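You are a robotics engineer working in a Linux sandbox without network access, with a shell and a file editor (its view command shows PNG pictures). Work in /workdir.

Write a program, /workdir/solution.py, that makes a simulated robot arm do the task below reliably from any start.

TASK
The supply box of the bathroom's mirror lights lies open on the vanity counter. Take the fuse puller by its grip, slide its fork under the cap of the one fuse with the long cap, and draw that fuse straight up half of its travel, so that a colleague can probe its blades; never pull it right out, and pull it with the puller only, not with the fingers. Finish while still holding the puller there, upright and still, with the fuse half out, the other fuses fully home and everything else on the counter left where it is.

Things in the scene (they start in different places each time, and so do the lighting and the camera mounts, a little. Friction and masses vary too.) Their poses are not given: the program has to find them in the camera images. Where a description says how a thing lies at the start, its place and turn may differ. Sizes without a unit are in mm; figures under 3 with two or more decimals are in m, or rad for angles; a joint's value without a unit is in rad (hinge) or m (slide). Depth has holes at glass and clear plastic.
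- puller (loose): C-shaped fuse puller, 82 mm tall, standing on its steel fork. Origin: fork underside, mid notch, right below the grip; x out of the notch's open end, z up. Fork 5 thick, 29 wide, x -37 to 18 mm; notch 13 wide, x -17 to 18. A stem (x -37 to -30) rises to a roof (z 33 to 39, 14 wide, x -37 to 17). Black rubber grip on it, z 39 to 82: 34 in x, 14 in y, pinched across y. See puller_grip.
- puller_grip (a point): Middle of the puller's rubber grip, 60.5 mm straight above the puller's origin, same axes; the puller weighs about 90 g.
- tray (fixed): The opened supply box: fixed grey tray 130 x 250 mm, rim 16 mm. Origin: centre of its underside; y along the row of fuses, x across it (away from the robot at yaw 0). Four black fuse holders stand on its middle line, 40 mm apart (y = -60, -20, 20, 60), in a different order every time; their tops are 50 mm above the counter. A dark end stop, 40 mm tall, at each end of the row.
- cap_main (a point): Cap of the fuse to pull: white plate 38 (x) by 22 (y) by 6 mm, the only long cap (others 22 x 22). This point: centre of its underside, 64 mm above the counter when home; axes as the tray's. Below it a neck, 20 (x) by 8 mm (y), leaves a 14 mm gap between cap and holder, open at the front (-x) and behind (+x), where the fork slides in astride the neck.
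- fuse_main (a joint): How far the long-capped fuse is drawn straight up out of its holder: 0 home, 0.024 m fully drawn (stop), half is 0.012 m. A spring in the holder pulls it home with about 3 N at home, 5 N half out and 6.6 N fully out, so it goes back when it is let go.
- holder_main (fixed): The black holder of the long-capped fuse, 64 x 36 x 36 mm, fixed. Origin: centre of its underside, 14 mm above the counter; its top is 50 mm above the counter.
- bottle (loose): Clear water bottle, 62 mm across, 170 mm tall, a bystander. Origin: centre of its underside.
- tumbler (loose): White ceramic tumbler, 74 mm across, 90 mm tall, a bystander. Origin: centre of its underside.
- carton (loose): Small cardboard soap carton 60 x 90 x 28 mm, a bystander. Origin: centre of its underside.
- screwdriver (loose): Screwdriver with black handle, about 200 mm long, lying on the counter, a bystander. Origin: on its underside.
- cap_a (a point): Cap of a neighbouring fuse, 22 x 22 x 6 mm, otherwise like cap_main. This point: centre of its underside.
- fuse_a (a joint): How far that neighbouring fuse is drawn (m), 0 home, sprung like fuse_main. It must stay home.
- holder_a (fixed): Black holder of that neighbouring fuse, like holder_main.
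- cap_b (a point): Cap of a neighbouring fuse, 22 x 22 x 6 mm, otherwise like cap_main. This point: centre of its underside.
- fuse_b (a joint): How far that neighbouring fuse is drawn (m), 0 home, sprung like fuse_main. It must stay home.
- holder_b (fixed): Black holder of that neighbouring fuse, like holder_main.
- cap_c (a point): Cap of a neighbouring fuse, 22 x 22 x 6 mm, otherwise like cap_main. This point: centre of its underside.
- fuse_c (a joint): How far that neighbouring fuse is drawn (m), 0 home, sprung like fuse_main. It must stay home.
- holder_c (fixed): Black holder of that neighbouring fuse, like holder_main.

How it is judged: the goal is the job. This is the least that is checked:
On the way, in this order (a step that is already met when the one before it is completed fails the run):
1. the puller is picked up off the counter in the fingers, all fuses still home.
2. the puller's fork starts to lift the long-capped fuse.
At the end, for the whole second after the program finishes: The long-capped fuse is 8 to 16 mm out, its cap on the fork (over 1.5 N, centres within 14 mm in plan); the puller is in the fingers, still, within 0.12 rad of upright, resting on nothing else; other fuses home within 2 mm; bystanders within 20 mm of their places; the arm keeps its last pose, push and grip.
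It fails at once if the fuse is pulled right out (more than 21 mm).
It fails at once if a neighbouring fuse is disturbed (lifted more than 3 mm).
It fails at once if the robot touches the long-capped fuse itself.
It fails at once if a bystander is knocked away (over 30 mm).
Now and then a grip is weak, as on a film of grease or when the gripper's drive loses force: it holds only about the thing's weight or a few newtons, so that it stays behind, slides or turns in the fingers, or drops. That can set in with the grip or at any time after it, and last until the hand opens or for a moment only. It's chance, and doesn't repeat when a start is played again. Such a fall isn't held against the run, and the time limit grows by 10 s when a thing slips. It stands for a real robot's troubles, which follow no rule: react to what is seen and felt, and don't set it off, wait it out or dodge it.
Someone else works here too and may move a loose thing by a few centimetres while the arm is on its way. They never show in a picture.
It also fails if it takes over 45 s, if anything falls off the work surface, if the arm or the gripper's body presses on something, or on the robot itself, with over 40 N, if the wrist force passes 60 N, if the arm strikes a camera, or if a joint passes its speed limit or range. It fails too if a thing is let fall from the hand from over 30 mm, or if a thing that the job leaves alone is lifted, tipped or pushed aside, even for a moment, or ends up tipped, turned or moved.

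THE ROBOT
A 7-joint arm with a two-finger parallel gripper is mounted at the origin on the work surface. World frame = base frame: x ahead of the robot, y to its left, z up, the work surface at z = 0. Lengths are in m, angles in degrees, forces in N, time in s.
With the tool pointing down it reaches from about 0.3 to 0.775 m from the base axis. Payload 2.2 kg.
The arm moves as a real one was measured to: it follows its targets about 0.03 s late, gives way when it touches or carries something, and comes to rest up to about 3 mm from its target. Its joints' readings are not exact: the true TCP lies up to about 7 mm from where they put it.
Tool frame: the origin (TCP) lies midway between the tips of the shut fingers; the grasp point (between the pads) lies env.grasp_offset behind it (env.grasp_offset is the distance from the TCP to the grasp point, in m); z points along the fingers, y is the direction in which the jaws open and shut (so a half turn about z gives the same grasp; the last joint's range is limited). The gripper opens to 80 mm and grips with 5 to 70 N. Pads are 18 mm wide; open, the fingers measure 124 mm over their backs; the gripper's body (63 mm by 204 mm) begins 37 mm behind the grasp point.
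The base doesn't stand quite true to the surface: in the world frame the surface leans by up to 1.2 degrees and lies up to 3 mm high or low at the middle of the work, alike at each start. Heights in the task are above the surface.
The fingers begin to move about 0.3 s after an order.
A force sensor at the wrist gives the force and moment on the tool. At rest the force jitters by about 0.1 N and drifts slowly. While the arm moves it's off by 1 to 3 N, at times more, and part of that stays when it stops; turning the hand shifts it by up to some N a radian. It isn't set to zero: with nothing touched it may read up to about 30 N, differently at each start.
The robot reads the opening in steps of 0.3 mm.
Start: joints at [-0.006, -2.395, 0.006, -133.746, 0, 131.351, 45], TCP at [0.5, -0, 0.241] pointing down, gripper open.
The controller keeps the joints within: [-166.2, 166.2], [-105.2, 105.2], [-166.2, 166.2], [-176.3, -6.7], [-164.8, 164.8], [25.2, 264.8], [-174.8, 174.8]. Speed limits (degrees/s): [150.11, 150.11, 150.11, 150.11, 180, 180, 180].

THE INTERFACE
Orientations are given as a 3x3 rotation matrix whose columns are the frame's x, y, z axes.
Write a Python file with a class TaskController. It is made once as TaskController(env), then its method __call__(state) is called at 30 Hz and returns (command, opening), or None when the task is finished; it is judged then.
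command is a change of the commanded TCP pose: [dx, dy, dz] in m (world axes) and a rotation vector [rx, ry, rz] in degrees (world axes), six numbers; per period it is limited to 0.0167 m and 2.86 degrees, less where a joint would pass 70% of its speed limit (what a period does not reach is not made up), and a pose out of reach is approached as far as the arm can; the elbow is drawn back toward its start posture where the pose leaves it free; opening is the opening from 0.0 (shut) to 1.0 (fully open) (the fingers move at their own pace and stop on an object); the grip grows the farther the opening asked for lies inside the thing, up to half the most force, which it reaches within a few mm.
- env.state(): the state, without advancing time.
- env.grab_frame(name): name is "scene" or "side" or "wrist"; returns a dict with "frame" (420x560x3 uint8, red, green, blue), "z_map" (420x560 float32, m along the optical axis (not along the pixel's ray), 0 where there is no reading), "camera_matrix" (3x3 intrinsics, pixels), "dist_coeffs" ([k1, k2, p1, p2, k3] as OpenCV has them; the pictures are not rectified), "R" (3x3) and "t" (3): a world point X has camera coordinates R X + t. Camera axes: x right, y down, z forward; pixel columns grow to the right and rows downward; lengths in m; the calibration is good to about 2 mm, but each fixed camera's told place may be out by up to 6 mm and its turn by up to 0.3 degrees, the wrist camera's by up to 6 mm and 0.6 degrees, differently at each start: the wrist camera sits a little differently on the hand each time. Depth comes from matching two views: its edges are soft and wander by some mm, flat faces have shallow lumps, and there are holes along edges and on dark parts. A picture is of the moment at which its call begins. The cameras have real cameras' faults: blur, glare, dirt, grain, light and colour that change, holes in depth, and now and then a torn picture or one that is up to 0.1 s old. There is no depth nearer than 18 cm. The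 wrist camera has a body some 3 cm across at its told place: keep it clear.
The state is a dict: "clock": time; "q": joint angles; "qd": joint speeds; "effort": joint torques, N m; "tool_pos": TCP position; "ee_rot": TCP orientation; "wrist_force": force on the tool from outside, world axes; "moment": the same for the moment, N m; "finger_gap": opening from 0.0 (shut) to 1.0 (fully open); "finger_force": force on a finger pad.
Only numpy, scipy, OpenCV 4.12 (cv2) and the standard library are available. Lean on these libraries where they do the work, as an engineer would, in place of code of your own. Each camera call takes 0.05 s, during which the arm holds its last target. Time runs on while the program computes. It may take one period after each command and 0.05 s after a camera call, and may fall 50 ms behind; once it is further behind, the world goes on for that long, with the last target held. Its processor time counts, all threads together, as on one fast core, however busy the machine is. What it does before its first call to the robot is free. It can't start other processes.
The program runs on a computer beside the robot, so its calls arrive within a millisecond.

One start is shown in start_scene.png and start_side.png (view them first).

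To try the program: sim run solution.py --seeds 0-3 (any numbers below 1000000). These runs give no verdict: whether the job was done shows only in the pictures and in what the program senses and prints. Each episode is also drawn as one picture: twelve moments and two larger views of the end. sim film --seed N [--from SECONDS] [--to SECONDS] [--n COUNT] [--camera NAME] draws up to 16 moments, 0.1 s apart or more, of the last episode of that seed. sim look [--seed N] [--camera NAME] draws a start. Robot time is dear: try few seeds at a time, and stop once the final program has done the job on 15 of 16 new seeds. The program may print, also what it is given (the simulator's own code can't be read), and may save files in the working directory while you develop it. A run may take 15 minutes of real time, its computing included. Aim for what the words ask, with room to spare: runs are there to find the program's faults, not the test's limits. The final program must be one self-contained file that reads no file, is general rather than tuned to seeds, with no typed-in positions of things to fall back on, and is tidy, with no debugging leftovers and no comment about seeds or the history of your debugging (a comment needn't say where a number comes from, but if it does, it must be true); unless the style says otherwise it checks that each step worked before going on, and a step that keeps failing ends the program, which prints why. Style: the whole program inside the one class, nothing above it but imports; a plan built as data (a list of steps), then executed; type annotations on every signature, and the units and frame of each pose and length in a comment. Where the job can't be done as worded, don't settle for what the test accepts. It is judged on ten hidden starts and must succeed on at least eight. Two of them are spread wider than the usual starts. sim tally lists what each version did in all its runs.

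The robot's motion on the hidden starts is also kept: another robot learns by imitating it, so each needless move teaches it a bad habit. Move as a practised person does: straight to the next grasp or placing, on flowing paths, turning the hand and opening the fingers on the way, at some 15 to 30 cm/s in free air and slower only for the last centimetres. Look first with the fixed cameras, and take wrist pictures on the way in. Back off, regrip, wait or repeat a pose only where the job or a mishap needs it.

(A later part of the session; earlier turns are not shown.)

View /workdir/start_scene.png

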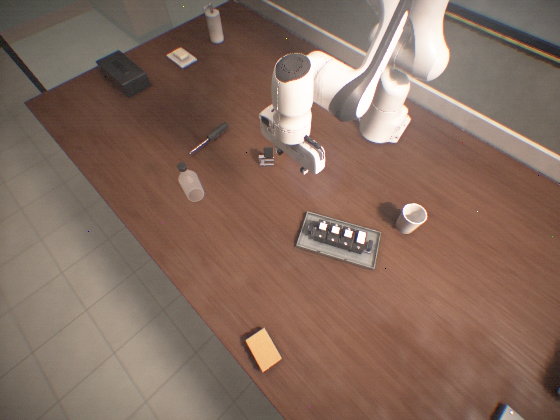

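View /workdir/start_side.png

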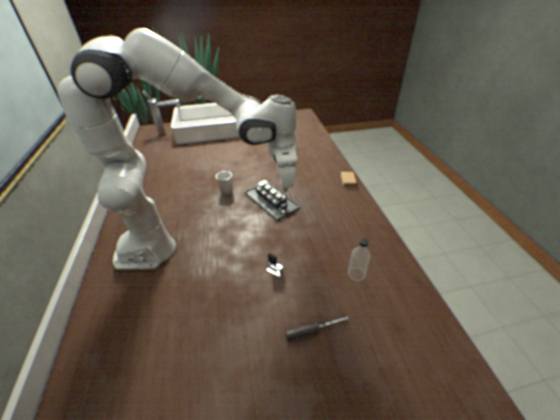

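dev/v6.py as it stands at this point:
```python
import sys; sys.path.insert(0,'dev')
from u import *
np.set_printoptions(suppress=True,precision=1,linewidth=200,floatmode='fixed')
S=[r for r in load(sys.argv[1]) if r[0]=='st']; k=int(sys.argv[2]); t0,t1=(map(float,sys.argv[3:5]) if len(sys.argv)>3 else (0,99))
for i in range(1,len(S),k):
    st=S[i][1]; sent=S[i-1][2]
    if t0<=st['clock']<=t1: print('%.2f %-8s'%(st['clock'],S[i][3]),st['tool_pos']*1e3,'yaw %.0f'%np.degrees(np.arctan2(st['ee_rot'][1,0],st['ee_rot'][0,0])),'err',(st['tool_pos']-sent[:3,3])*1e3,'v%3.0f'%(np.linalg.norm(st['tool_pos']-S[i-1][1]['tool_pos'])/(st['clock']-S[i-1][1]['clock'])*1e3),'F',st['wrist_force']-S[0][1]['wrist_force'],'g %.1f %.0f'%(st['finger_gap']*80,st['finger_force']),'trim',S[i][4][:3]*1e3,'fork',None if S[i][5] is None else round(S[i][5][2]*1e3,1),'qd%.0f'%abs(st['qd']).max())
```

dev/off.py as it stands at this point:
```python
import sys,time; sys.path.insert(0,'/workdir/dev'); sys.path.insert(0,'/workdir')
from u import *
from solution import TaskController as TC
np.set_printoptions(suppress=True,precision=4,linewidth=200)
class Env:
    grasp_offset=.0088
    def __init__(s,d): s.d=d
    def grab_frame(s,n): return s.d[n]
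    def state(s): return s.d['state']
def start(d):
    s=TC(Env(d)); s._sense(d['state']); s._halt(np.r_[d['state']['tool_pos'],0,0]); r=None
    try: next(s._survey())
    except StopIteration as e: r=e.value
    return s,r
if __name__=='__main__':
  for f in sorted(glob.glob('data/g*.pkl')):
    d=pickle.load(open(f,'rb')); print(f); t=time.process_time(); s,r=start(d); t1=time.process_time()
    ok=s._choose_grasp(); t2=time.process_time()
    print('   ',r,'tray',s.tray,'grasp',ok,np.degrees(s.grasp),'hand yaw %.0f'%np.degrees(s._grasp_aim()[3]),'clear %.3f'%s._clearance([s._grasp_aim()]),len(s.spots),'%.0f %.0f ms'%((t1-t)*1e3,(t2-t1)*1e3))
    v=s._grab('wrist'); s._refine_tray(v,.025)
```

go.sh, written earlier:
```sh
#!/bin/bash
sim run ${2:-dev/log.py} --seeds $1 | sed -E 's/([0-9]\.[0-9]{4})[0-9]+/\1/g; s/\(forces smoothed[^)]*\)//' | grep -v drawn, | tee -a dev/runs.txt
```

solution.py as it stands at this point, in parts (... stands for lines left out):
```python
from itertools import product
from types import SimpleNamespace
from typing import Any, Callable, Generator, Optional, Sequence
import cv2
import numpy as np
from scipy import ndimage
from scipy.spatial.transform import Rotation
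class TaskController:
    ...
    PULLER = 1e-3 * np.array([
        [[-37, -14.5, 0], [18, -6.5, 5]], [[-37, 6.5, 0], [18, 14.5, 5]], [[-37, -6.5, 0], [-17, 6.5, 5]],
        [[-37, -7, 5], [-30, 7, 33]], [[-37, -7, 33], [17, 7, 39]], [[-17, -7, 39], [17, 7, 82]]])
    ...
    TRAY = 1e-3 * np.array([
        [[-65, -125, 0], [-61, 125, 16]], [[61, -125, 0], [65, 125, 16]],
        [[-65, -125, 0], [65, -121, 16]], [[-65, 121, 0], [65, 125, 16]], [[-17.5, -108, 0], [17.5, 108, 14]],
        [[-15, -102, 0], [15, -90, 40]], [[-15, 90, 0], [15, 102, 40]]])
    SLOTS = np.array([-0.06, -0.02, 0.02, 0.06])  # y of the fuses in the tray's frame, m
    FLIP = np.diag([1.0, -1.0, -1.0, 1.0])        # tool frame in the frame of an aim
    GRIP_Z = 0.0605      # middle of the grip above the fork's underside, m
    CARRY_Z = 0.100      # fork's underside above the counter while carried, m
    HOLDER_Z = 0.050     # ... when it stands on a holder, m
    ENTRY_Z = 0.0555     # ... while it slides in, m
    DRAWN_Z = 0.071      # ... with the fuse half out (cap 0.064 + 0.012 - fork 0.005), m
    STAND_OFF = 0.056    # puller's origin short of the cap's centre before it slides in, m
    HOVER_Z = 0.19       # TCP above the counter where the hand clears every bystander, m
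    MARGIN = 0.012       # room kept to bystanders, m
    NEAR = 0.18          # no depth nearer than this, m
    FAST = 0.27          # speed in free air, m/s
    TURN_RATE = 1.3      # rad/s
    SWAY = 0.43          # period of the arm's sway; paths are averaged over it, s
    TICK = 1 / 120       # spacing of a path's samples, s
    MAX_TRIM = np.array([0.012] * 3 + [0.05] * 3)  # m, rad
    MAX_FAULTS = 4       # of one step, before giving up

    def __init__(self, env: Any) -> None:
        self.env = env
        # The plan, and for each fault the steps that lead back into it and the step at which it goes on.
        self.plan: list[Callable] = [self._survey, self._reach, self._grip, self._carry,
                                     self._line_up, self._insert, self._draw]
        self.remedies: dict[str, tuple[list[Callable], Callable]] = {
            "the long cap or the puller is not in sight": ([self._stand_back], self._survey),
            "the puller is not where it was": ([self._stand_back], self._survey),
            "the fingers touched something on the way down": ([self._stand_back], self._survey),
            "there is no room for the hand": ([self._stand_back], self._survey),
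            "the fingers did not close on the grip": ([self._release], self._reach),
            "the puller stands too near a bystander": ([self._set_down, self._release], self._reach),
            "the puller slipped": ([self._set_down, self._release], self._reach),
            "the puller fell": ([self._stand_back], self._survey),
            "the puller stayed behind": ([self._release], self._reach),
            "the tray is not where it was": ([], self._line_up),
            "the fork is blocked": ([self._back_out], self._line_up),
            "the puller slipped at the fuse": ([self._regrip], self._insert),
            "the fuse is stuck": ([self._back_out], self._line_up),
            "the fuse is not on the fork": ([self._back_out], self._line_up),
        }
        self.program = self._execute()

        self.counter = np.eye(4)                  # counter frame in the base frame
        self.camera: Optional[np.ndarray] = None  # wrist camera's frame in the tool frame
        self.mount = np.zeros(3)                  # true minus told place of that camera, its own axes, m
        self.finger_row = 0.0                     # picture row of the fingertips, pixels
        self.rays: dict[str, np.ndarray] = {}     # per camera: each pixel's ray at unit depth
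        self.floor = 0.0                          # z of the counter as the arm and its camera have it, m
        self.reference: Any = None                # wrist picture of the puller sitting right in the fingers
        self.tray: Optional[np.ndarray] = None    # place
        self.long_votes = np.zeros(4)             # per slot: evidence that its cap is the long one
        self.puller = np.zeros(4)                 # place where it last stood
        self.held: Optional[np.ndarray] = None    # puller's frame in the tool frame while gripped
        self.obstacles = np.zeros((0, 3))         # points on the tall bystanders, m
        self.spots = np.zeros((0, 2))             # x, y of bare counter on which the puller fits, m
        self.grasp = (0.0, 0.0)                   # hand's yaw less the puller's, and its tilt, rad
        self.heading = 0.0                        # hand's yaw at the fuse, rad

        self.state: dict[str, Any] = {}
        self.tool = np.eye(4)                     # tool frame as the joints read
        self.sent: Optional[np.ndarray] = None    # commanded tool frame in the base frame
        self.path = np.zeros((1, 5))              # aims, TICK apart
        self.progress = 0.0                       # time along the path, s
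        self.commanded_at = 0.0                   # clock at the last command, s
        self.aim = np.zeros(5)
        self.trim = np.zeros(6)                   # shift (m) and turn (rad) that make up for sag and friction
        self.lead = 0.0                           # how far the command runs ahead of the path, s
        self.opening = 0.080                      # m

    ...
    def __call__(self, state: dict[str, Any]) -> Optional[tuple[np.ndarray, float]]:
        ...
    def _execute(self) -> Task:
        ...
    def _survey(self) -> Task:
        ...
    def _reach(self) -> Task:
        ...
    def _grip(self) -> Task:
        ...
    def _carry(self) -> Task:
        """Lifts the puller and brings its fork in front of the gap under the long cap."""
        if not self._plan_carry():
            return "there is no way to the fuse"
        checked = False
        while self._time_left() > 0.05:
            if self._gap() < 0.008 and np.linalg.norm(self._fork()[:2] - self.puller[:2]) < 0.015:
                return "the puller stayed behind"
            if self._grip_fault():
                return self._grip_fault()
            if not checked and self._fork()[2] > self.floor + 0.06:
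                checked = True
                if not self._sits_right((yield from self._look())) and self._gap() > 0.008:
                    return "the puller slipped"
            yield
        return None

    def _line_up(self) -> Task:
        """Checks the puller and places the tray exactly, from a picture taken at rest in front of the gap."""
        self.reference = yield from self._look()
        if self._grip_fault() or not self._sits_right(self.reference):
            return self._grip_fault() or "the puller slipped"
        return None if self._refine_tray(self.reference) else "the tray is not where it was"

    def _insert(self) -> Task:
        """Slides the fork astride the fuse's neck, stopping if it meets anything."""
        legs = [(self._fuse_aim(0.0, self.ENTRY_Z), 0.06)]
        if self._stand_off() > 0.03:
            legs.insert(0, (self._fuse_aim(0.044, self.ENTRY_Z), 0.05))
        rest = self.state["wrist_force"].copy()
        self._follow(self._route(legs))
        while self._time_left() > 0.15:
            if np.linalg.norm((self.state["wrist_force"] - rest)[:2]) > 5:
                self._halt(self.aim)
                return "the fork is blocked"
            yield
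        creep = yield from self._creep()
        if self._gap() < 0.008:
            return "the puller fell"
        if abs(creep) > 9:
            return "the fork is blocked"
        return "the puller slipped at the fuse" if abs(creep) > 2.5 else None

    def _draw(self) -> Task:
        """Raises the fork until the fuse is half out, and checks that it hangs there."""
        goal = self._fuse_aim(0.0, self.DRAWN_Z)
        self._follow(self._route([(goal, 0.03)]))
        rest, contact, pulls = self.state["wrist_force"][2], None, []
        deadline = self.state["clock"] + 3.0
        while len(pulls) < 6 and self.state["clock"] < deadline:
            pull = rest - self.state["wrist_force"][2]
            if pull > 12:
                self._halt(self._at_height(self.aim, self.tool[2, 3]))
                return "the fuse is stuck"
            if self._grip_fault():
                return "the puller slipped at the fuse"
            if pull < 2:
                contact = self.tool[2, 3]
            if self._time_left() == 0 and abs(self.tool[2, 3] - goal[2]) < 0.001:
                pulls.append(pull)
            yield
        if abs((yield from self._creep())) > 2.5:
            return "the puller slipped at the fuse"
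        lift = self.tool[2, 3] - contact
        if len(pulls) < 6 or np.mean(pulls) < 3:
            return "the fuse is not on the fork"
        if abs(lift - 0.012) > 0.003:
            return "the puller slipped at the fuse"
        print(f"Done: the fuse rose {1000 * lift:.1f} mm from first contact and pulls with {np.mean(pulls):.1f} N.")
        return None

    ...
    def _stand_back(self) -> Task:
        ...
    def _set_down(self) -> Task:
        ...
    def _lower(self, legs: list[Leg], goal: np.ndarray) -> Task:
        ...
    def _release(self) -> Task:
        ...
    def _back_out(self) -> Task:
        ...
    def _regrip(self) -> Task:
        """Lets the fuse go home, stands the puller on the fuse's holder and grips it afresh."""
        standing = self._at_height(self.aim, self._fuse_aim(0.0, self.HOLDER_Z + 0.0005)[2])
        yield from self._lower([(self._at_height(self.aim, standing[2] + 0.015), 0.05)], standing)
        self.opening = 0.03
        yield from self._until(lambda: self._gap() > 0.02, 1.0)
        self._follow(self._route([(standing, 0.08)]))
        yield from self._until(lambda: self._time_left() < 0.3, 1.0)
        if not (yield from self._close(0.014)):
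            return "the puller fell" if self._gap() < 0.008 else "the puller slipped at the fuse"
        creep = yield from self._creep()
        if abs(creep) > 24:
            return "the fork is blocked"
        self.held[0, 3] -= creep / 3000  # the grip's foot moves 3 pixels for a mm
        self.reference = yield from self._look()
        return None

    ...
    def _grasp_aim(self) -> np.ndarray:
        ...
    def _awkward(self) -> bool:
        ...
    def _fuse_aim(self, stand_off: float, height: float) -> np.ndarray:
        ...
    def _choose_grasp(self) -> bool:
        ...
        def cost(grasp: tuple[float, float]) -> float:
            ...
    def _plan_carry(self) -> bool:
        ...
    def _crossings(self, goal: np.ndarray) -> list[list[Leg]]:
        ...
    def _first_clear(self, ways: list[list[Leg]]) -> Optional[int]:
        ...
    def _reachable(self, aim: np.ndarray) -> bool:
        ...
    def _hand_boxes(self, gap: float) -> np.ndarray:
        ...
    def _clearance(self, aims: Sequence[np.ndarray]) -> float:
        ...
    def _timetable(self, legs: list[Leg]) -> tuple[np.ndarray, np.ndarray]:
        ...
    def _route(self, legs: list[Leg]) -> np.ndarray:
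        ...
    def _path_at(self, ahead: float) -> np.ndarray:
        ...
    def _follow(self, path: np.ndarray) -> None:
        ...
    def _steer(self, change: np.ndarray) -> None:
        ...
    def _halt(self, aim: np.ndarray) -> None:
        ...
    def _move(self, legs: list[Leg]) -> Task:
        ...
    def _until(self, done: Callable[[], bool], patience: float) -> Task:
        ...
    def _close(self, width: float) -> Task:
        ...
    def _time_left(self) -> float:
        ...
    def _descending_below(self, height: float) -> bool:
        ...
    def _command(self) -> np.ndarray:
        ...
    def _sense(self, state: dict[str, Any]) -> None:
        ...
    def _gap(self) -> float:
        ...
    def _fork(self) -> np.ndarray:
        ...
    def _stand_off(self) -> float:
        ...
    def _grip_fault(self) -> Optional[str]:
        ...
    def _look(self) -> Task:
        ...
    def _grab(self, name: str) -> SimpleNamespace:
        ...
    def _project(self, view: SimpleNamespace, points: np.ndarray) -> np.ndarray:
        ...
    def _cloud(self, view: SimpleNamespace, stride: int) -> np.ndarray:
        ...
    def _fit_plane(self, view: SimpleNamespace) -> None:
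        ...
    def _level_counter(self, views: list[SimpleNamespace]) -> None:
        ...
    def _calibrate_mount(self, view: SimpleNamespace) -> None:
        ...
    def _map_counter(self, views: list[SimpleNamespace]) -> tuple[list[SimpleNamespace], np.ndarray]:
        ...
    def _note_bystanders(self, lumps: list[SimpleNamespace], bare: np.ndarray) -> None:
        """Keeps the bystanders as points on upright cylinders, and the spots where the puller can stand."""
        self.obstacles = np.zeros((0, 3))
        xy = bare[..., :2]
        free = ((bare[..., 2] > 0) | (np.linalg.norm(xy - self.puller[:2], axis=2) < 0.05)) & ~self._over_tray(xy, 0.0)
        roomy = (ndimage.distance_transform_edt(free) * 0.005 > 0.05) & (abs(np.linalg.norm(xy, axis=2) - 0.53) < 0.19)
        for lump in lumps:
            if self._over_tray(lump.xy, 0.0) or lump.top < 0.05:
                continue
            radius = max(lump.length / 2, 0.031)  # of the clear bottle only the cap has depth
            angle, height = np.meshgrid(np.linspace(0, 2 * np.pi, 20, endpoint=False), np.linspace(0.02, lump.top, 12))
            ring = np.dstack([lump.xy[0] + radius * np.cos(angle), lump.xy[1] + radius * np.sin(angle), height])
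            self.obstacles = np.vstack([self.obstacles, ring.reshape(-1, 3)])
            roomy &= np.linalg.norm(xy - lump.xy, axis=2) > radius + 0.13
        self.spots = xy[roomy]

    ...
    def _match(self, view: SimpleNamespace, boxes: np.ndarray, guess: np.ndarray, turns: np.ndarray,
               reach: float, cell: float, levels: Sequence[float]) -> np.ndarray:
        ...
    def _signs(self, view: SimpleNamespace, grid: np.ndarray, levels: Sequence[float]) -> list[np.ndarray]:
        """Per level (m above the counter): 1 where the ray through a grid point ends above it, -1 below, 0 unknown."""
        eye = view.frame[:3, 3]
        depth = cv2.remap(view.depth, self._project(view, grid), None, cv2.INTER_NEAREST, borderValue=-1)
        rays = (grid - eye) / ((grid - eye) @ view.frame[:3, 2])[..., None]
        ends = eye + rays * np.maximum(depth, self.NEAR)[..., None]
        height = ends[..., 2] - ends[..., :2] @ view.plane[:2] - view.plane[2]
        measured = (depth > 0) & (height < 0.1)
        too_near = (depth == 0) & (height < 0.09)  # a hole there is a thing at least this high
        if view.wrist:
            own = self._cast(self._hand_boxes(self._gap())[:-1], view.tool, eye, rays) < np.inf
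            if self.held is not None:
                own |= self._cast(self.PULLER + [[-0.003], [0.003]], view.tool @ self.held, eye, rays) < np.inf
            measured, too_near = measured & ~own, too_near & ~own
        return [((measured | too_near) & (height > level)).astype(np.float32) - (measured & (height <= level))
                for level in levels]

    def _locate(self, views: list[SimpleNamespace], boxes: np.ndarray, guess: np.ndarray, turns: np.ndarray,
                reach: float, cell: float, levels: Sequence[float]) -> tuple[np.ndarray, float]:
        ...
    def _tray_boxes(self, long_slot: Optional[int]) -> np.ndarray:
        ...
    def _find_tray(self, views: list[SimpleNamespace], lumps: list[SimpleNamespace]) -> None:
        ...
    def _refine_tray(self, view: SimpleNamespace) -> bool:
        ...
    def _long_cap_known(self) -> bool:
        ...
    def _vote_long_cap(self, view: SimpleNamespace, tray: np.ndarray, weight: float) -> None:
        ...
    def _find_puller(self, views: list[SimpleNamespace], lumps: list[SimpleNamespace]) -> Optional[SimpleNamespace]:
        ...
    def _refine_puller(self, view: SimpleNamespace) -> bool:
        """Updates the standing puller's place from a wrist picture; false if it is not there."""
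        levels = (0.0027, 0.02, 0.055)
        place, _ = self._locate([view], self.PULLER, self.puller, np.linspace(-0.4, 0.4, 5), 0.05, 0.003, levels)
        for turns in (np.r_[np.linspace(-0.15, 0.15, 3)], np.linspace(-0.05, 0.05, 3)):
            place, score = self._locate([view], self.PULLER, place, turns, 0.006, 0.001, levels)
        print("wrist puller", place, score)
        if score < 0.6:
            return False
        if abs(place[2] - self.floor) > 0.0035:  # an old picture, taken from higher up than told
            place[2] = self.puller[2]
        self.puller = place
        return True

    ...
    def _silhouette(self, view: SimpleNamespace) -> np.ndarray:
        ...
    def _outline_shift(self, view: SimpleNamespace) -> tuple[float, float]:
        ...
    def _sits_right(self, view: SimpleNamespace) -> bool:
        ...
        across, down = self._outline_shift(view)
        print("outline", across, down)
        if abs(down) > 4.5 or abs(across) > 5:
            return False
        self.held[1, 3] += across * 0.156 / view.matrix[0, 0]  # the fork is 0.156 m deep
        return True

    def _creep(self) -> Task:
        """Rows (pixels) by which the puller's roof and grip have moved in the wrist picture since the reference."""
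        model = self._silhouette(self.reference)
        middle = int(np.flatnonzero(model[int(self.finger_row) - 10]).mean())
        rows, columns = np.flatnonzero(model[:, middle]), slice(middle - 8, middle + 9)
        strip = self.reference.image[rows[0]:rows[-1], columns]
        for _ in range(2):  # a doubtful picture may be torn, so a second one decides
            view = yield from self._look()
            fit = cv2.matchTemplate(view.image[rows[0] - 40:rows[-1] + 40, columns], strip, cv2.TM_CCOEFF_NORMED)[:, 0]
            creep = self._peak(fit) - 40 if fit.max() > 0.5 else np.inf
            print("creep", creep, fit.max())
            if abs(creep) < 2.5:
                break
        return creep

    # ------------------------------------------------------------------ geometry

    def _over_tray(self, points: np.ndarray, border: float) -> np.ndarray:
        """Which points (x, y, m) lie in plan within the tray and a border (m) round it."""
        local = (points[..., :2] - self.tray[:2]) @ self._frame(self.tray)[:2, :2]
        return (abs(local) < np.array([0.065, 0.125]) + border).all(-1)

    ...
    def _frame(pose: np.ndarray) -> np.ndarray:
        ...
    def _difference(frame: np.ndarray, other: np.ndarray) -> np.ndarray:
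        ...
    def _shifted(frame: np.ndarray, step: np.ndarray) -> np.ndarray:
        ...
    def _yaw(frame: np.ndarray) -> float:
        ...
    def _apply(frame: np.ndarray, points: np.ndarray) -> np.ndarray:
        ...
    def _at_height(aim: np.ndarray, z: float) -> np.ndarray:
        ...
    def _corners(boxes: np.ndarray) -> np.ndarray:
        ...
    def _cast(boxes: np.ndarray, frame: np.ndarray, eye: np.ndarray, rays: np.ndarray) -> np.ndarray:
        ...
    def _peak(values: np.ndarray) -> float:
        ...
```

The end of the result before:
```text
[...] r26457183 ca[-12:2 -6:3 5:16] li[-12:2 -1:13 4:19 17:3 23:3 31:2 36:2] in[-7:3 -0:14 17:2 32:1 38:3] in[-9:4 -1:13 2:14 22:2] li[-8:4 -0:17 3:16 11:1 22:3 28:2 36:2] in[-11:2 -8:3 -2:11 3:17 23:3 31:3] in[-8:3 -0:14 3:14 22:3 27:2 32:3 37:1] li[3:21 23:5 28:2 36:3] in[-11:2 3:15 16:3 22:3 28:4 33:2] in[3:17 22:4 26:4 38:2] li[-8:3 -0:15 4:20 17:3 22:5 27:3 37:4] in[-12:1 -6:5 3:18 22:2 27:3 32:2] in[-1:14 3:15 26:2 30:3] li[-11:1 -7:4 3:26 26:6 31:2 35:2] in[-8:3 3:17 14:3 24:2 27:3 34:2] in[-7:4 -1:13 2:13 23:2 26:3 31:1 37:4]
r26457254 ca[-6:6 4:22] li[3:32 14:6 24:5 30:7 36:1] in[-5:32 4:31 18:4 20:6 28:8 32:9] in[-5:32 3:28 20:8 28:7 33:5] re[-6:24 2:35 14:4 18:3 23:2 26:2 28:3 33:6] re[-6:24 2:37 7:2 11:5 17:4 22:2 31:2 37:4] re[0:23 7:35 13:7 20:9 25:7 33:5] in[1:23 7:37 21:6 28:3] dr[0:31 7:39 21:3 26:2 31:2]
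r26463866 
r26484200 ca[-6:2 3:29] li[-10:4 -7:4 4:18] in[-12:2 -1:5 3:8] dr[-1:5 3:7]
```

```bash
cd /workdir; python3 dev/v6.py r26436996 2 15.5 19.6 | cut -c1-200; cat > dev/t6.py <<'E'
import sys; sys.path.insert(0,'dev')
from off import *
from scipy import ndimage as ni
for f in sorted(glob.glob('data/r26[2-9]*.pkl')):
    tag=f[5:-4]; out=[]; ref=None
    for r in [r for r in load(tag) if r[0]=='img' and r[1]=='wrist' and r[5]['held'] is not None]:
        s=TC(Env({'wrist':r[3],'state':r[4]})); s.__dict__.update(r[5]); s._sense(r[4]); v=s._grab('wrist')
        sg=np.sign(s.held[0,0]); u,w=s._project(v,s._apply(v.tool@s.held,np.array([sg*.017,0,.039]))).round().astype(int)
        G=-ni.gaussian_filter(np.log(v.image[w-90:w+50,u-16:u+17].mean(2)+25),1.2,order=(1,0)).astype(np.float32)
        p=G[:,7:-7].mean(1); o='%s %.2f'%(r[2][1:3],p[91:98].max()/p[65:120].max())
        if r[2]=='_insert' or ref is None and r[2]=='_draw': ref=G
        elif r[2] in('_draw','_regrip') :
            fit=cv2.matchTemplate(G,ref[65:110],cv2.TM_CCOEFF_NORMED)[:,0]; o+='(%.1f %.2f)'%(s._peak(fit)-65,fit.max())
        out.append(o)
    print(tag,' | '.join(out))
E
python3 dev/t6.py
```

```text
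15.55 _draw    [626.9   4.3 114.5] yaw -20 err [ 0.9  0.1 -0.2] v 20 F [ 0.8 -0.9 -1.6] g 13.6 28 trim [-0.7  0.3  1.0] fork 55.7 qd3
15.67 _draw    [626.2   4.3 115.5] yaw -20 err [0.3 0.0 0.1] v  3 F [ 1.2 -0.3 -1.4] g 13.6 28 trim [-0.8  0.3  1.0] fork 56.0 qd0
15.73 _draw    [626.1   4.3 115.4] yaw -20 err [ 0.2  0.1 -0.6] v  2 F [ 1.2 -0.2 -1.4] g 13.6 28 trim [-0.9  0.3  1.0] fork 55.9 qd0
15.80 _draw    [626.2   4.2 115.7] yaw -20 err [ 0.3 -0.0 -1.2] v  6 F [ 1.1 -0.1 -1.8] g 13.6 28 trim [-0.9  0.3  1.1] fork 56.2 qd1
15.87 _draw    [626.2   4.2 116.8] yaw -20 err [ 0.3 -0.0 -1.5] v 20 F [ 1.0  0.1 -1.7] g 13.6 28 trim [-1.0  0.3  1.4] fork 57.3 qd2
15.93 _draw    [626.2   4.2 118.7] yaw -20 err [ 0.3 -0.0 -1.2] v 31 F [ 1.2  0.2 -1.6] g 13.6 28 trim [-1.1  0.4  1.5] fork 59.2 qd4
16.00 _draw    [626.0   4.2 120.8] yaw -20 err [ 0.1  0.0 -1.0] v 28 F [ 1.1  0.0 -2.6] g 13.6 28 trim [-1.1  0.4  1.6] fork 61.3 qd4
16.07 _draw    [625.8   4.3 122.5] yaw -20 err [-0.1  0.1 -1.3] v 27 F [ 1.2 -0.3 -3.1] g 13.6 28 trim [-1.1  0.3  1.7] fork 63.0 qd3
16.13 _draw    [625.8   4.3 124.3] yaw -20 err [-0.1  0.2 -1.3] v 27 F [ 0.8 -0.1 -3.1] g 13.6 28 trim [-1.1  0.3  1.8] fork 64.8 qd3
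16.20 _draw    [625.9   4.2 126.3] yaw -20 err [-0.0  0.1 -0.9] v 30 F [ 0.9 -0.4 -3.2] g 13.6 28 trim [-1.0  0.3  1.9] fork 66.8 qd3
16.27 _draw    [625.8   4.1 128.1] yaw -20 err [-0.1  0.0 -0.5] v 24 F [ 1.0 -0.5 -2.5] g 13.6 28 trim [-1.0  0.3  1.9] fork 68.6 qd3
16.33 _draw    [625.8   4.2 129.4] yaw -20 err [-0.1  0.1 -0.1] v 17 F [ 0.7 -0.1 -2.4] g 13.6 28 trim [-1.0  0.3  1.9] fork 69.9 qd2
16.40 _draw    [625.7   4.1 130.0] yaw -20 err [-0.2  0.1 -0.2] v  6 F [ 0.4 -0.3 -2.7] g 13.6 28 trim [-1.0  0.2  1.9] fork 70.5 qd1
16.47 _draw    [625.7   4.2 130.2] yaw -20 err [-0.2  0.1 -0.3] v  2 F [ 0.5 -0.1 -2.7] g 13.6 28 trim [-0.9  0.2  1.9] fork 70.7 qd0
16.53 _draw    [625.7   4.1 130.2] yaw -20 err [-0.1  0.1 -0.3] v  3 F [ 0.5 -0.0 -2.5] g 13.6 28 trim [-0.9  0.2  2.0] fork 70.7 qd0
16.60 _draw    [625.7   4.2 130.2] yaw -20 err [-0.2  0.1 -0.3] v  3 F [ 0.8 -0.1 -2.6] g 13.6 28 trim [-0.9  0.2  2.0] fork 70.7 qd0
16.67 _draw    [625.7   4.2 130.2] yaw -20 err [-0.2  0.1 -0.3] v  1 F [ 0.8  0.1 -2.7] g 13.6 28 trim [-0.8  0.2  2.1] fork 70.7 qd0
16.73 _draw    [625.7   4.1 130.3] yaw -20 err [-0.1  0.0 -0.2] v  3 F [ 0.7  0.3 -2.6] g 13.6 28 trim [-0.8  0.2  2.1] fork 70.8 qd0
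16.85 _regrip  [625.8   4.1 130.4] yaw -20 err [-0.1  0.0 -0.1] v  1 F [ 0.6  0.3 -2.7] g 13.6 28 trim [-0.8  0.1  2.2] fork 70.9 qd0
16.97 _regrip  [625.8   4.1 130.4] yaw -20 err [-0.1  0.0  0.7] v  1 F [ 0.7 -0.1 -2.7] g 13.6 28 trim [-0.8  0.1  2.1] fork 70.9 qd0
17.03 _regrip  [625.7   4.0 130.3] yaw -20 err [-0.2 -0.1  1.7] v  3 F [ 0.9 -0.2 -1.1] g 13.6 28 trim [-0.7  0.2  1.9] fork 70.8 qd0
17.10 _regrip  [625.4   3.9 130.0] yaw -20 err [-0.4 -0.2  3.1] v 10 F [ 1.2 -0.0 -0.5] g 13.6 28 trim [-0.7  0.2  1.5] fork 70.5 qd1
17.17 _regrip  [624.9   3.9 128.3] yaw -20 err [-1.0 -0.3  3.6] v 31 F [ 0.6 -0.3 -0.3] g 13.6 28 trim [-0.5  0.2  0.9] fork 68.8 qd4
17.23 _regrip  [625.0   4.0 125.1] yaw -20 err [-0.9 -0.1  3.1] v 54 F [ 0.9 -0.8 -0.5] g 13.6 28 trim [-0.3  0.3  0.4] fork 65.6 qd7
17.30 _regrip  [625.3   4.2 120.7] yaw -20 err [-0.6 -0.0  1.9] v 68 F [ 0.3 -0.0  1.7] g 13.6 28 trim [-0.1  0.3  0.1] fork 61.2 qd9
17.37 _regrip  [625.9   4.1 117.6] yaw -20 err [ 0.0 -0.2  1.5] v 43 F [ 0.8 -0.5  2.1] g 13.6 28 trim [-0.1  0.3  0.0] fork 58.1 qd6
17.43 _regrip  [626.1   4.1 116.1] yaw -20 err [ 0.2 -0.2 -0.5] v 15 F [ 1.1 -0.7  1.4] g 13.6 28 trim [-0.1  0.3  0.1] fork 56.6 qd1
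17.50 _regrip  [626.2   4.1 116.1] yaw -20 err [ 0.3 -0.1 -0.5] v  1 F [ 0.6 -0.8 -0.6] g 13.6 28 trim [-0.2  0.3  0.2] fork 56.6 qd0
17.57 _regrip  [626.1   4.1 116.1] yaw -20 err [ 0.3 -0.1 -0.5] v  0 F [ 0.8 -0.7 -1.0] g 13.6 28 trim [-0.2  0.4  0.3] fork 56.6 qd0
17.63 _regrip  [626.1   4.2 116.1] yaw -20 err [ 0.2 -0.1 -0.5] v  1 F [ 1.0 -0.7 -0.7] g 13.6 28 trim [-0.3  0.4  0.4] fork 56.6 qd0
17.70 _regrip  [626.1   4.2 116.1] yaw -20 err [ 0.2 -0.1 -0.5] v  2 F [ 0.9 -0.7 -0.6] g 13.6 28 trim [-0.4  0.4  0.5] fork 56.6 qd0
17.77 _regrip  [626.1   4.2 116.2] yaw -20 err [ 0.2 -0.0 -0.4] v  2 F [ 0.5 -0.7 -0.2] g 14.9 0 trim [-0.4  0.4  0.6] fork 56.7 qd1
17.83 _regrip  [626.2   4.4 116.3] yaw -20 err [ 0.3  0.1 -0.3] v  3 F [ 0.6 -0.3 -0.2] g 19.7 0 trim [-0.4  0.4  0.7] fork 56.8 qd1
17.90 _regrip  [626.2   4.4 116.4] yaw -20 err [ 0.3  0.2 -0.1] v  1 F [ 0.8 -0.3  0.0] g 26.1 0 trim [-0.5  0.4  0.7] fork 56.9 qd0
17.97 _regrip  [626.1   4.3 116.4] yaw -20 err [0.2 0.0 0.7] v  3 F [ 0.6 -0.6 -0.1] g 29.1 0 trim [-0.6  0.4  0.7] fork 56.9 qd0
18.03 _regrip  [626.0   4.3 116.3] yaw -20 err [ 0.1 -0.0  1.6] v  4 F [ 1.0 -0.5  0.3] g 29.8 0 trim [-0.6  0.4  0.5] fork 56.8 qd0
18.10 _regrip  [625.7   4.3 115.6] yaw -20 err [-0.2 -0.0  2.0] v 14 F [ 0.8 -0.6  0.3] g 29.8 0 trim [-0.6  0.4  0.1] fork 56.1 qd1
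18.17 _regrip  [625.2   4.4 114.2] yaw -20 err [-0.7  0.0  1.5] v 26 F [ 0.9 -0.1 -0.2] g 29.8 0 trim [-0.4  0.4 -0.2] fork 54.7 qd3
18.23 _regrip  [625.2   4.4 112.5] yaw -20 err [-0.7  0.1  0.9] v 26 F [ 0.5 -0.9 -0.2] g 30.2 0 trim [-0.3  0.3 -0.3] fork 52.9 qd4
18.30 _regrip  [625.6   4.3 111.0] yaw -20 err [-0.3 -0.0  0.4] v 21 F [ 1.6 -0.6 -0.0] g 30.2 0 trim [-0.2  0.3 -0.3] fork 51.5 qd3
18.37 _regrip  [625.7   4.3 109.9] yaw -20 err [-0.2 -0.1 -0.1] v 13 F [ 0.8 -0.7 -0.0] g 30.2 0 trim [-0.2  0.3 -0.3] fork 50.4 qd1
18.43 _regrip  [625.7   4.3 109.6] yaw -20 err [-0.2 -0.1 -0.4] v  3 F [ 0.7 -0.6 -0.1] g 28.8 0 trim [-0.1  0.4 -0.2] fork 50.1 qd0
18.50 _regrip  [625.9   4.4 109.7] yaw -20 err [-0.0  0.0 -0.3] v  4 F [ 0.9 -0.8  0.2] g 23.7 0 trim [-0.1  0.4 -0.1] fork 50.2 qd0
18.57 _regrip  [625.9   4.4 109.7] yaw -20 err [-0.0  0.0 -0.3] v  1 F [ 0.9 -0.4  0.3] g 17.6 0 trim [-0.1  0.4 -0.1] fork 50.2 qd0
18.63 _regrip  [625.9   4.4 109.7] yaw -20 err [-0.0  0.0 -0.3] v  0 F [ 1.1 -0.6  0.0] g 13.6 35 trim [-0.1  0.4  0.0] fork 50.2 qd0
18.75 _insert  [625.9   4.4 109.7] yaw -20 err [-0.0  0.0 -0.3] v  1 F [ 1.0 -0.5  0.0] g 13.6 35 trim [-0.1  0.4  0.1] fork 50.2 qd0
18.87 _insert  [626.0   4.4 109.8] yaw -20 err [ 0.1  0.0 -1.1] v  2 F [ 1.0 -0.5 -0.8] g 13.6 35 trim [-0.1  0.4  0.2] fork 50.3 qd0
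18.93 _insert  [626.0   4.3 109.9] yaw -20 err [ 0.1 -0.0 -1.7] v  5 F [ 1.0 -0.5 -1.6] g 13.6 35 trim [-0.1  0.4  0.5] fork 50.4 qd1
19.00 _insert  [626.3   4.3 110.8] yaw -20 err [ 0.4  0.0 -1.7] v 16 F [ 0.7 -1.1 -1.4] g 13.6 35 trim [-0.2  0.4  0.8] fork 51.2 qd2
19.07 _insert  [626.7   4.3 112.1] yaw -20 err [ 0.8 -0.0 -1.1] v 22 F [ 0.9 -0.6 -1.4] g 13.6 35 trim [-0.4  0.4  1.0] fork 52.6 qd2
19.13 _insert  [626.5   4.3 113.5] yaw -20 err [ 0.6  0.0 -0.5] v 19 F [ 1.1 -0.4 -1.1] g 13.6 35 trim [-0.5  0.4  1.1] fork 53.9 qd3
19.20 _draw    [626.2   4.3 114.5] yaw -20 err [ 0.4  0.0 -0.2] v 16 F [ 0.8 -0.3 -1.1] g 13.6 35 trim [-0.6  0.4  1.1] fork 55.6 qd2
19.32 _draw    [626.2   4.3 115.4] yaw -20 err [ 0.4  0.0 -0.0] v  2 F [ 1.0 -0.1 -1.4] g 13.6 35 trim [-0.7  0.3  1.1] fork 55.9 qd0
19.38 _draw    [626.1   4.3 115.3] yaw -20 err [ 0.3  0.0 -0.7] v  3 F [ 0.7  0.1 -1.4] g 13.6 35 trim [-0.7  0.3  1.1] fork 55.8 qd0
19.45 _draw    [626.1   4.3 115.7] yaw -20 err [ 0.3 -0.0 -1.2] v  9 F [ 0.6 -0.0 -1.5] g 13.6 35 trim [-0.8  0.4  1.3] fork 56.2 qd1
19.52 _draw    [626.1   4.3 117.0] yaw -20 err [ 0.3  0.0 -1.3] v 21 F [ 1.1 -0.1 -1.3] g 13.6 35 trim [-0.9  0.4  1.5] fork 57.4 qd3
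19.58 _draw    [626.1   4.3 118.9] yaw -20 err [ 0.3  0.0 -1.0] v 31 F [ 2.3  0.2 -4.6] g 13.6 35 trim [-0.9  0.4  1.6] fork 59.4 qd4
r26284622 ca 1.00 | li 1.00 | dr 1.00 | dr 1.00(-0.0 0.99)
r26284623 ca 1.00 | li 1.00 | ca 1.00 | li 1.00 | ca 0.14 | ca 1.00 | li 1.00 | ca 1.00 | li 1.00 | ca 1.00 | li 1.00
r26284626 ca 1.00 | li 1.00 | ca 1.00 | li 1.00 | ca 1.00 | li 1.00 | ca 1.00 | li 0.82 | ca 1.00 | li 1.00
r26284627 ca 1.00 | li 1.00 | ca 1.00 | li 1.00 | ca 1.00 | li 1.00 | ca 1.00 | li 1.00 | ca 1.00 | li 1.00
r26436802 ca 1.00 | li 1.00 | in 0.36 | in 0.36 | re 0.38(-1.2 0.98) | re 0.39(-1.2 0.98) | re 1.00(6.8 0.98) | in 1.00 | dr 1.00(-0.1 0.99)
r26436885 ca 1.00 | li 1.00 | in 1.00 | dr 1.00(-0.1 1.00)
r26436955 ca 1.00 | li 1.00 | in 1.00 | dr 1.00(-0.1 0.99)
r26436996 ca 1.00 | ca 1.00 | li 1.00 | in 1.00 | dr 1.00(-0.1 0.92) | dr 1.00(-0.1 0.92) | re 1.00(-3.7 0.92) | re 1.00(-3.6 0.92) | re 1.00(-0.8 0.92) | in 1.00 | dr 0.09(-16.2 0.91) | dr 0.08(-16.4 0.88) | re 1.00(0.3 0.80) | re 1.00(0.5 0.78) | in 1.00 | dr 0.94(-0.2 0.91)
r26457183 ca 1.00 | li 1.00 | in 1.00 | in 1.00 | li 0.93 | in 1.00 | in 1.00 | li 1.00 | in 1.00 | in 1.00 | li 1.00 | in 1.00 | in 1.00 | li 1.00 | in 1.00 | in 1.00
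r26457254 ca 1.00 | li 1.00 | in 0.71 | in 0.75 | re 1.00(-1.0 0.91) | re 1.00(-1.0 0.91) | re 1.00(5.1 0.90) | in 1.00 | dr 0.99(-0.1 0.98)
r26463866 
r26484200 ca 1.00 | li 1.00 | in 1.00 | dr 1.00(-0.1 1.00)
```

```bash
cd /workdir; cat > dev/ed.py <<'E'
s=open('/workdir/solution.py').read()
def cut(a,b,new):
    global s
    i=s.index(a); j=s.index(b,i); s=s[:i]+new+s[j:]
def rep(a,b):
    global s
    assert a in s,a
    s=s.replace(a,b)
def save(): open('/workdir/solution.py','w').write(s)
E
python3 - <<'E'
import sys; sys.path.insert(0,'dev')
from ed import *
cut("    def _creep","    # ------------------------------------------------------------------ geometry",'''    def _grip_edges(self, view: SimpleNamespace) -> np.ndarray:
        """Downward darkening in a strip of the picture whose row 60 is where the black grip should begin."""
        foot = np.array([0.017 * np.sign(self.held[0, 0]), 0, 0.039])  # its edge toward the camera, puller frame, m
        column, row = self._project(view, self._apply(view.tool @ self.held, foot)).round().astype(int)
        grey = view.image[row - 56:row + 54, column - 16:column + 17].mean(2, dtype=np.float32)
        return -ndimage.gaussian_filter(np.log(grey + 25), 1.2, order=(1, 0))

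    def _creep(self) -> Task:
        """Rows (pixels) by which the puller has moved in the wrist picture since its fork went under the cap."""
        for _ in range(2):  # a doubtful picture may be torn, so a second one decides
            edges = self._grip_edges((yield from self._look()))
            fit = cv2.matchTemplate(edges, self.reference[31:76], cv2.TM_CCOEFF_NORMED)[:, 0]
            creep = self._peak(fit) - 31 if fit.max() > 0.5 else np.inf
            print("creep", creep, fit.max())
            if abs(creep) < self.MAX_CREEP:
                break
        return creep

''')
cut("        creep = yield from self._creep()\n        if self._gap() < 0.008:","    def _draw",'''        self.reference = self._grip_edges((yield from self._look()))
        edge = self.reference[:, 7:-7].mean(1)
        print("edge", edge[57:64].max() / edge[31:86].max())
        if self._gap() < 0.008:
            return "the puller fell"
        return None if edge[57:64].max() > 0.2 * edge[31:86].max() else "the puller shifted on the way in"

''')
rep('''        self.reference = yield from self._look()
        if self._grip_fault() or not self._sits_right(self.reference):
            return self._grip_fault() or "the puller slipped"
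        return None if self._refine_tray(self.reference)''','''        view = yield from self._look()
        if self._grip_fault() or not self._sits_right(view):
            return self._grip_fault() or "the puller slipped"
        return None if self._refine_tray(view)''')
rep("        self.reference = yield from self._look()\n","")
rep("self._creep())) > 2.5","self._creep())) > self.MAX_CREEP")
rep("    MAX_FAULTS =","    MAX_CREEP = 2.5      # of the puller in the wrist picture while it draws, pixels\n    MAX_FAULTS =")
rep("self.reference: Any = None                # wrist picture of the puller sitting right in the fingers","self.reference = np.zeros((0, 0))         # edges of the grip in the wrist picture before the draw")
rep('''            "the fuse is stuck"''','''            "the puller shifted on the way in": ([self._back_out], self._line_up),
            "the fuse is stuck"''')
cut("        checked = False\n","    def _line_up",'''        squeeze, next_look = self.state["finger_force"], 0.0
        while self._time_left() > 0.05:
            fork = self._fork()
            if self._gap() < 0.008 and np.linalg.norm(fork[:2] - self.puller[:2]) < 0.015:
                return "the puller stayed behind"
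            if self._grip_fault():
                return self._grip_fault()
            if abs(self.state["finger_force"] - squeeze) > 3:
                squeeze, next_look = self.state["finger_force"], min(next_look, self.state["clock"] + 0.1)
            if self.state["clock"] > next_look and fork[2] > self.floor + 0.045 and not self._over_tray(fork, 0.0):
                next_look = self.state["clock"] + 0.6
                if not self._sits_right((yield from self._look())) and self._gap() > 0.008:
                    return "the puller slipped"
            yield
        return None

''')
cut('''        place, _ = self._locate([view], self.PULLER, self.puller''','''        if abs(place[2] - self.floor)''','''        for spread, reach in ((0.2, 0.012), (0.5, 0.05)):  # rad, m: nearby first, then as far as it may have been moved
            place, _ = self._locate([view], self.PULLER, self.puller, np.linspace(-spread, spread, 5), reach, 0.003, levels)
            for turn in (0.15, 0.05):
                place, score = self._locate([view], self.PULLER, place, turn * np.arange(-1, 2), 0.004, 0.001, levels)
            print("wrist puller", place, score)
            if score > 0.87:
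                break
        if score < 0.75:
            return False
''')
rep('''            measured, too_near = measured & ~own, too_near & ~own
''','''            glass = self._cast(self.bystanders, np.eye(4), eye, rays) < np.inf
            measured, too_near = measured & ~own, too_near & ~own & ~glass
''')
rep('''        self.obstacles = np.zeros((0, 3))
        xy =''','''        self.obstacles, self.bystanders = np.zeros((0, 3)), np.zeros((0, 2, 3))
        xy =''')
rep('''            roomy &= np''','''            box = [np.r_[lump.xy - radius - 0.008, 0], np.r_[lump.xy + radius + 0.008, lump.top]]
            self.bystanders = np.concatenate([self.bystanders, [box]])
            roomy &= np''')
rep('''        self.spots = np.zeros''','''        self.bystanders = np.zeros((0, 2, 3))     # boxes round them, m
        self.spots = np.zeros''')
save()
E
cat >> dev/log.py <<'E'
    def _sense(s,st):
        super()._sense(st)
        f=st['finger_force']; 
        if s.held is not None and abs(f-getattr(s,'_f',35))>2.5: print('   ff %.2f %.0f gap %.1f'%(st['clock'],f,st['finger_gap']*80)); s._f=f
E
dev/go.sh 4-15 | grep -v "^    puller\|printed"
```

```text
seed 4: ran (10.68 s, 0.68 s of it while the program computed)
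  peaks : {'wrist_N': 6.37, 'joint_speed': 0.61}
    r26618439
    tray [0.488  0.2306 0.0039 0.2497] 0.9503
    wrist puller [ 0.4519 -0.2552  0.0039 -1.5935] 0.9519
    wrist puller [ 0.4523 -0.2554  0.004  -1.5898] 0.9721
    outline -0.4423 0.0
    outline 0.25 0.0
    outline 0.1538 1.0
    outline -0.25 0.0
    outline -0.0384 0.0
    tray [0.4907 0.2305 0.0037 0.2582] 0.9517
    edge 0.6558
    creep 0.4285 0.8940
    Done: the fuse rose 11.5 mm from first contact and pulls with 4.8 N.
seed 5: ran (10.89 s, 0.56 s of it while the program computed)
  peaks : {'wrist_N': 6.12, 'joint_speed': 0.6}
    r26618395
    tray [ 0.5515  0.1589  0.0011 -0.3589] 0.9514
    wrist puller [ 0.4489 -0.2935  0.0012  1.4851] 0.9708
    wrist puller [ 0.4491 -0.2934  0.0012  1.4865] 0.9783
    outline -0.5961 2.0
    outline 0.0192 3.0
    outline 0.4038 2.0
    outline -0.7115 2.0
    outline 0.7307 2.0
    tray [ 0.5514  0.16    0.0017 -0.354 ] 0.9565
    edge 0.7068
    creep -0.0847 0.9766
    Done: the fuse rose 12.0 mm from first contact and pulls with 5.4 N.
seed 6: ran (10.31 s, 0.51 s of it while the program computed)
  peaks : {'wrist_N': 6.63, 'joint_speed': 0.56}
    r26618525
    tray [ 0.4279  0.0348 -0.0002  0.0397] 0.9620
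    wrist puller [ 0.6109 -0.1335  0.0007  2.1974] 0.9513
    wrist puller [ 0.6109 -0.1327  0.0007  2.2055] 0.9434
    outline -0.8461 3.0
    outline 0.2115 3.0
    outline 0.1153 3.0
    tray [ 0.4291  0.0334 -0.0003  0.0418] 0.9656
    edge 1.0
    creep 0.0049 0.9617
    Done: the fuse rose 12.0 mm from first contact and pulls with 5.5 N.
seed 7: ran (9.21 s, 0.39 s of it while the program computed)
  peaks : {'wrist_N': 6.58, 'joint_speed': 0.41}
    r26618330
    tray [0.5461 0.1717 0.0039 0.1148] 0.9581
    wrist puller [ 0.5298 -0.1091  0.0043 -2.8447] 0.9567
    wrist puller [ 0.5302 -0.1091  0.0044 -2.8355] 0.9775
    outline -1.0576 0.0
    outline 0.5384 0.0
    outline -0.1923 0.0
    outline 0.0576 0.0
    tray [0.5482 0.1722 0.0053 0.1141] 0.9743
    edge 1.0
    creep -0.1829 0.9900
    Done: the fuse rose 12.8 mm from first contact and pulls with 5.8 N.
seed 8: ran (10.44 s, 0.42 s of it while the program computed)
  peaks : {'wrist_N': 6.58, 'joint_speed': 0.25}; upsets: ['puller was moved 16 mm at 1.6 s']
    r26606454
    tray [0.58   0.1349 0.003  0.0595] 0.9668
    wrist puller [ 0.4205 -0.2351  0.0021 -0.5168] 0.9775
    wrist puller [ 0.4303 -0.2217  0.0021 -0.5168] 0.9507
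    wrist puller [ 0.4305 -0.2219  0.0025 -0.5337] 0.9649
    outline -0.0384 1.0
    outline -0.3653 2.0
    outline 0.25 1.0
    outline 0.1153 2.0
    outline 0.1538 2.0
    tray [0.5798 0.1364 0.0044 0.061 ] 0.9663
    edge 0.6635
    creep -0.0150 0.9347
    Done: the fuse rose 11.4 mm from first contact and pulls with 5.4 N.
seed 9: ran (10.07 s, 0.44 s of it while the program computed)
  peaks : {'wrist_N': 6.16, 'joint_speed': 0.59}; upsets: ['puller was moved 22 mm at 1.7 s']
    r26606698
    tray [ 0.5779  0.0344  0.0049 -0.1635] 0.9653
    wrist puller [ 0.4388 -0.2648  0.0049  0.7971] 0.9633
    wrist puller [ 0.4204 -0.2749  0.0051  0.7919] 0.9580
    wrist puller [ 0.42   -0.2758  0.0055  0.7814] 0.9802
    outline -0.4230 3.0
    outline -0.4615 1.0
    outline 0.5192 2.0
    outline 0.2115 2.0
    tray [ 0.5765  0.0345  0.0051 -0.1648] 0.9768
    edge 1.0
    creep 0.1124 0.9471
    Done: the fuse rose 12.8 mm from first contact and pulls with 5.4 N.
seed 10: ran (9.52 s, 0.38 s of it while the program computed)
  peaks : {'wrist_N': 6.36, 'joint_speed': 0.68}
    r26608130
    tray [ 0.5283  0.1126  0.0043 -0.4769] 0.9459
    wrist puller [ 0.454  -0.1872  0.0042  0.8477] 0.9510
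    wrist puller [ 0.454  -0.1878  0.004   0.8542] 0.9587
    outline -0.3461 1.5
    outline 0.2884 1.0
    outline -0.2692 1.5
    outline -0.1730 2.0
    tray [ 0.5285  0.1136  0.0035 -0.4753] 0.9563
    edge 0.8966
    creep -0.5482 0.8799
    Done: the fuse rose 13.0 mm from first contact and pulls with 5.3 N.
seed 11: ran (10.77 s, 0.39 s of it while the program computed)
  peaks : {'wrist_N': 6.68, 'joint_speed': 0.54}
    r26609857
    tray [ 0.4982  0.1621  0.0014 -0.5898] 0.9609
    wrist puller [ 0.6273 -0.1713  0.0031 -1.2363] 0.9746
    wrist puller [ 0.6257 -0.1709  0.003  -1.2971] 0.9340
    outline -1.3461 0.0
    outline 0.0576 0.0
    outline 0.3846 0.0
    outline -0.4807 0.0
    tray [ 0.5004  0.1649  0.0035 -0.5939] 0.9561
    edge 1.0
    creep -0.1304 0.9847
    Done: the fuse rose 12.0 mm from first contact and pulls with 5.3 N.
seed 12: ran (10.32 s, 0.42 s of it while the program computed)
  peaks : {'wrist_N': 6.11, 'joint_speed': 0.33}
    r26629707
    tray [ 0.5711  0.2009  0.0038 -0.0422] 0.9538
    wrist puller [ 0.3817 -0.1867  0.0026 -3.1045] 0.9737
    wrist puller [ 0.3821 -0.187   0.0027 -3.0843] 0.9722
    outline -0.2692 0.0
    outline 0.25 1.0
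    outline 0.1153 0.0
    outline -0.2307 0.0
    outline 0.4230 0.0
    tray [ 0.5708  0.2021  0.0036 -0.0398] 0.9519
    edge 1.0
    creep -0.1668 0.9934
    Done: the fuse rose 12.0 mm from first contact and pulls with 5.7 N.
seed 13: ran (10.29 s, 0.39 s of it while the program computed)
  peaks : {'wrist_N': 6.02, 'joint_speed': 0.36}; upsets: ['puller was moved 32 mm at 0.9 s']
    r26630566
    tray [0.6125 0.1762 0.0013 0.1853] 0.9581
    wrist puller [ 0.4147 -0.2128  0.0006  1.8506] 0.8880
    wrist puller [ 0.4153 -0.2153  0.0003  1.8658] 0.9734
    outline 0.4038 2.5
    outline -0.1730 2.0
    outline 0.1538 2.0
    outline -0.6153 2.0
    outline 0.2115 2.0
    tray [0.6123 0.1766 0.0016 0.1747] 0.9607
    edge 0.8049
    creep -0.2580 0.9881
    Done: the fuse rose 12.0 mm from first contact and pulls with 5.6 N.
seed 14: ran (16.43 s, 0.42 s of it while the program computed)
  peaks : {'wrist_N': 6.64, 'joint_speed': 0.5}
    r26631423
    tray [0.5884 0.1457 0.0053 0.4711] 0.9622
    wrist puller [ 0.6252 -0.2093  0.0062 -0.7964] 0.9713
    wrist puller [ 0.6248 -0.2088  0.0059 -0.8028] 0.9758
    4.1 s, grip: the puller stands too near a bystander
    wrist puller [ 0.5691 -0.2228  0.006  -0.8001] 0.9633
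    wrist puller [ 0.5688 -0.223   0.0059 -0.7842] 0.9651
    outline -0.1346 3.0
    outline -0.5384 2.0
    outline 0.4615 2.0
    outline -0.3269 3.0
    tray [0.5881 0.1455 0.0049 0.4731] 0.9608
    edge 1.0
    creep 0.0058 0.9893
    Done: the fuse rose 12.7 mm from first contact and pulls with 5.3 N.
seed 15: ran (9.92 s, 0.57 s of it while the program computed)
  peaks : {'wrist_N': 6.03, 'joint_speed': 0.28}
    r26636240
    tray [ 0.4272  0.2243  0.0077 -0.1829] 0.9694
    wrist puller [ 0.4061 -0.1514  0.0069 -0.4997] 0.9436
    wrist puller [ 0.4072 -0.1521  0.0069 -0.4617] 0.9686
    outline -0.6923 2.0
    outline 0.1153 1.0
    outline 0.0384 2.0
    outline 0.0384 1.0
    tray [ 0.4271  0.2253  0.0061 -0.1752] 0.9537
    edge 1.0
    creep -0.1321 0.9905
    Done: the fuse rose 11.7 mm from first contact and pulls with 4.9 N.
12 run
```

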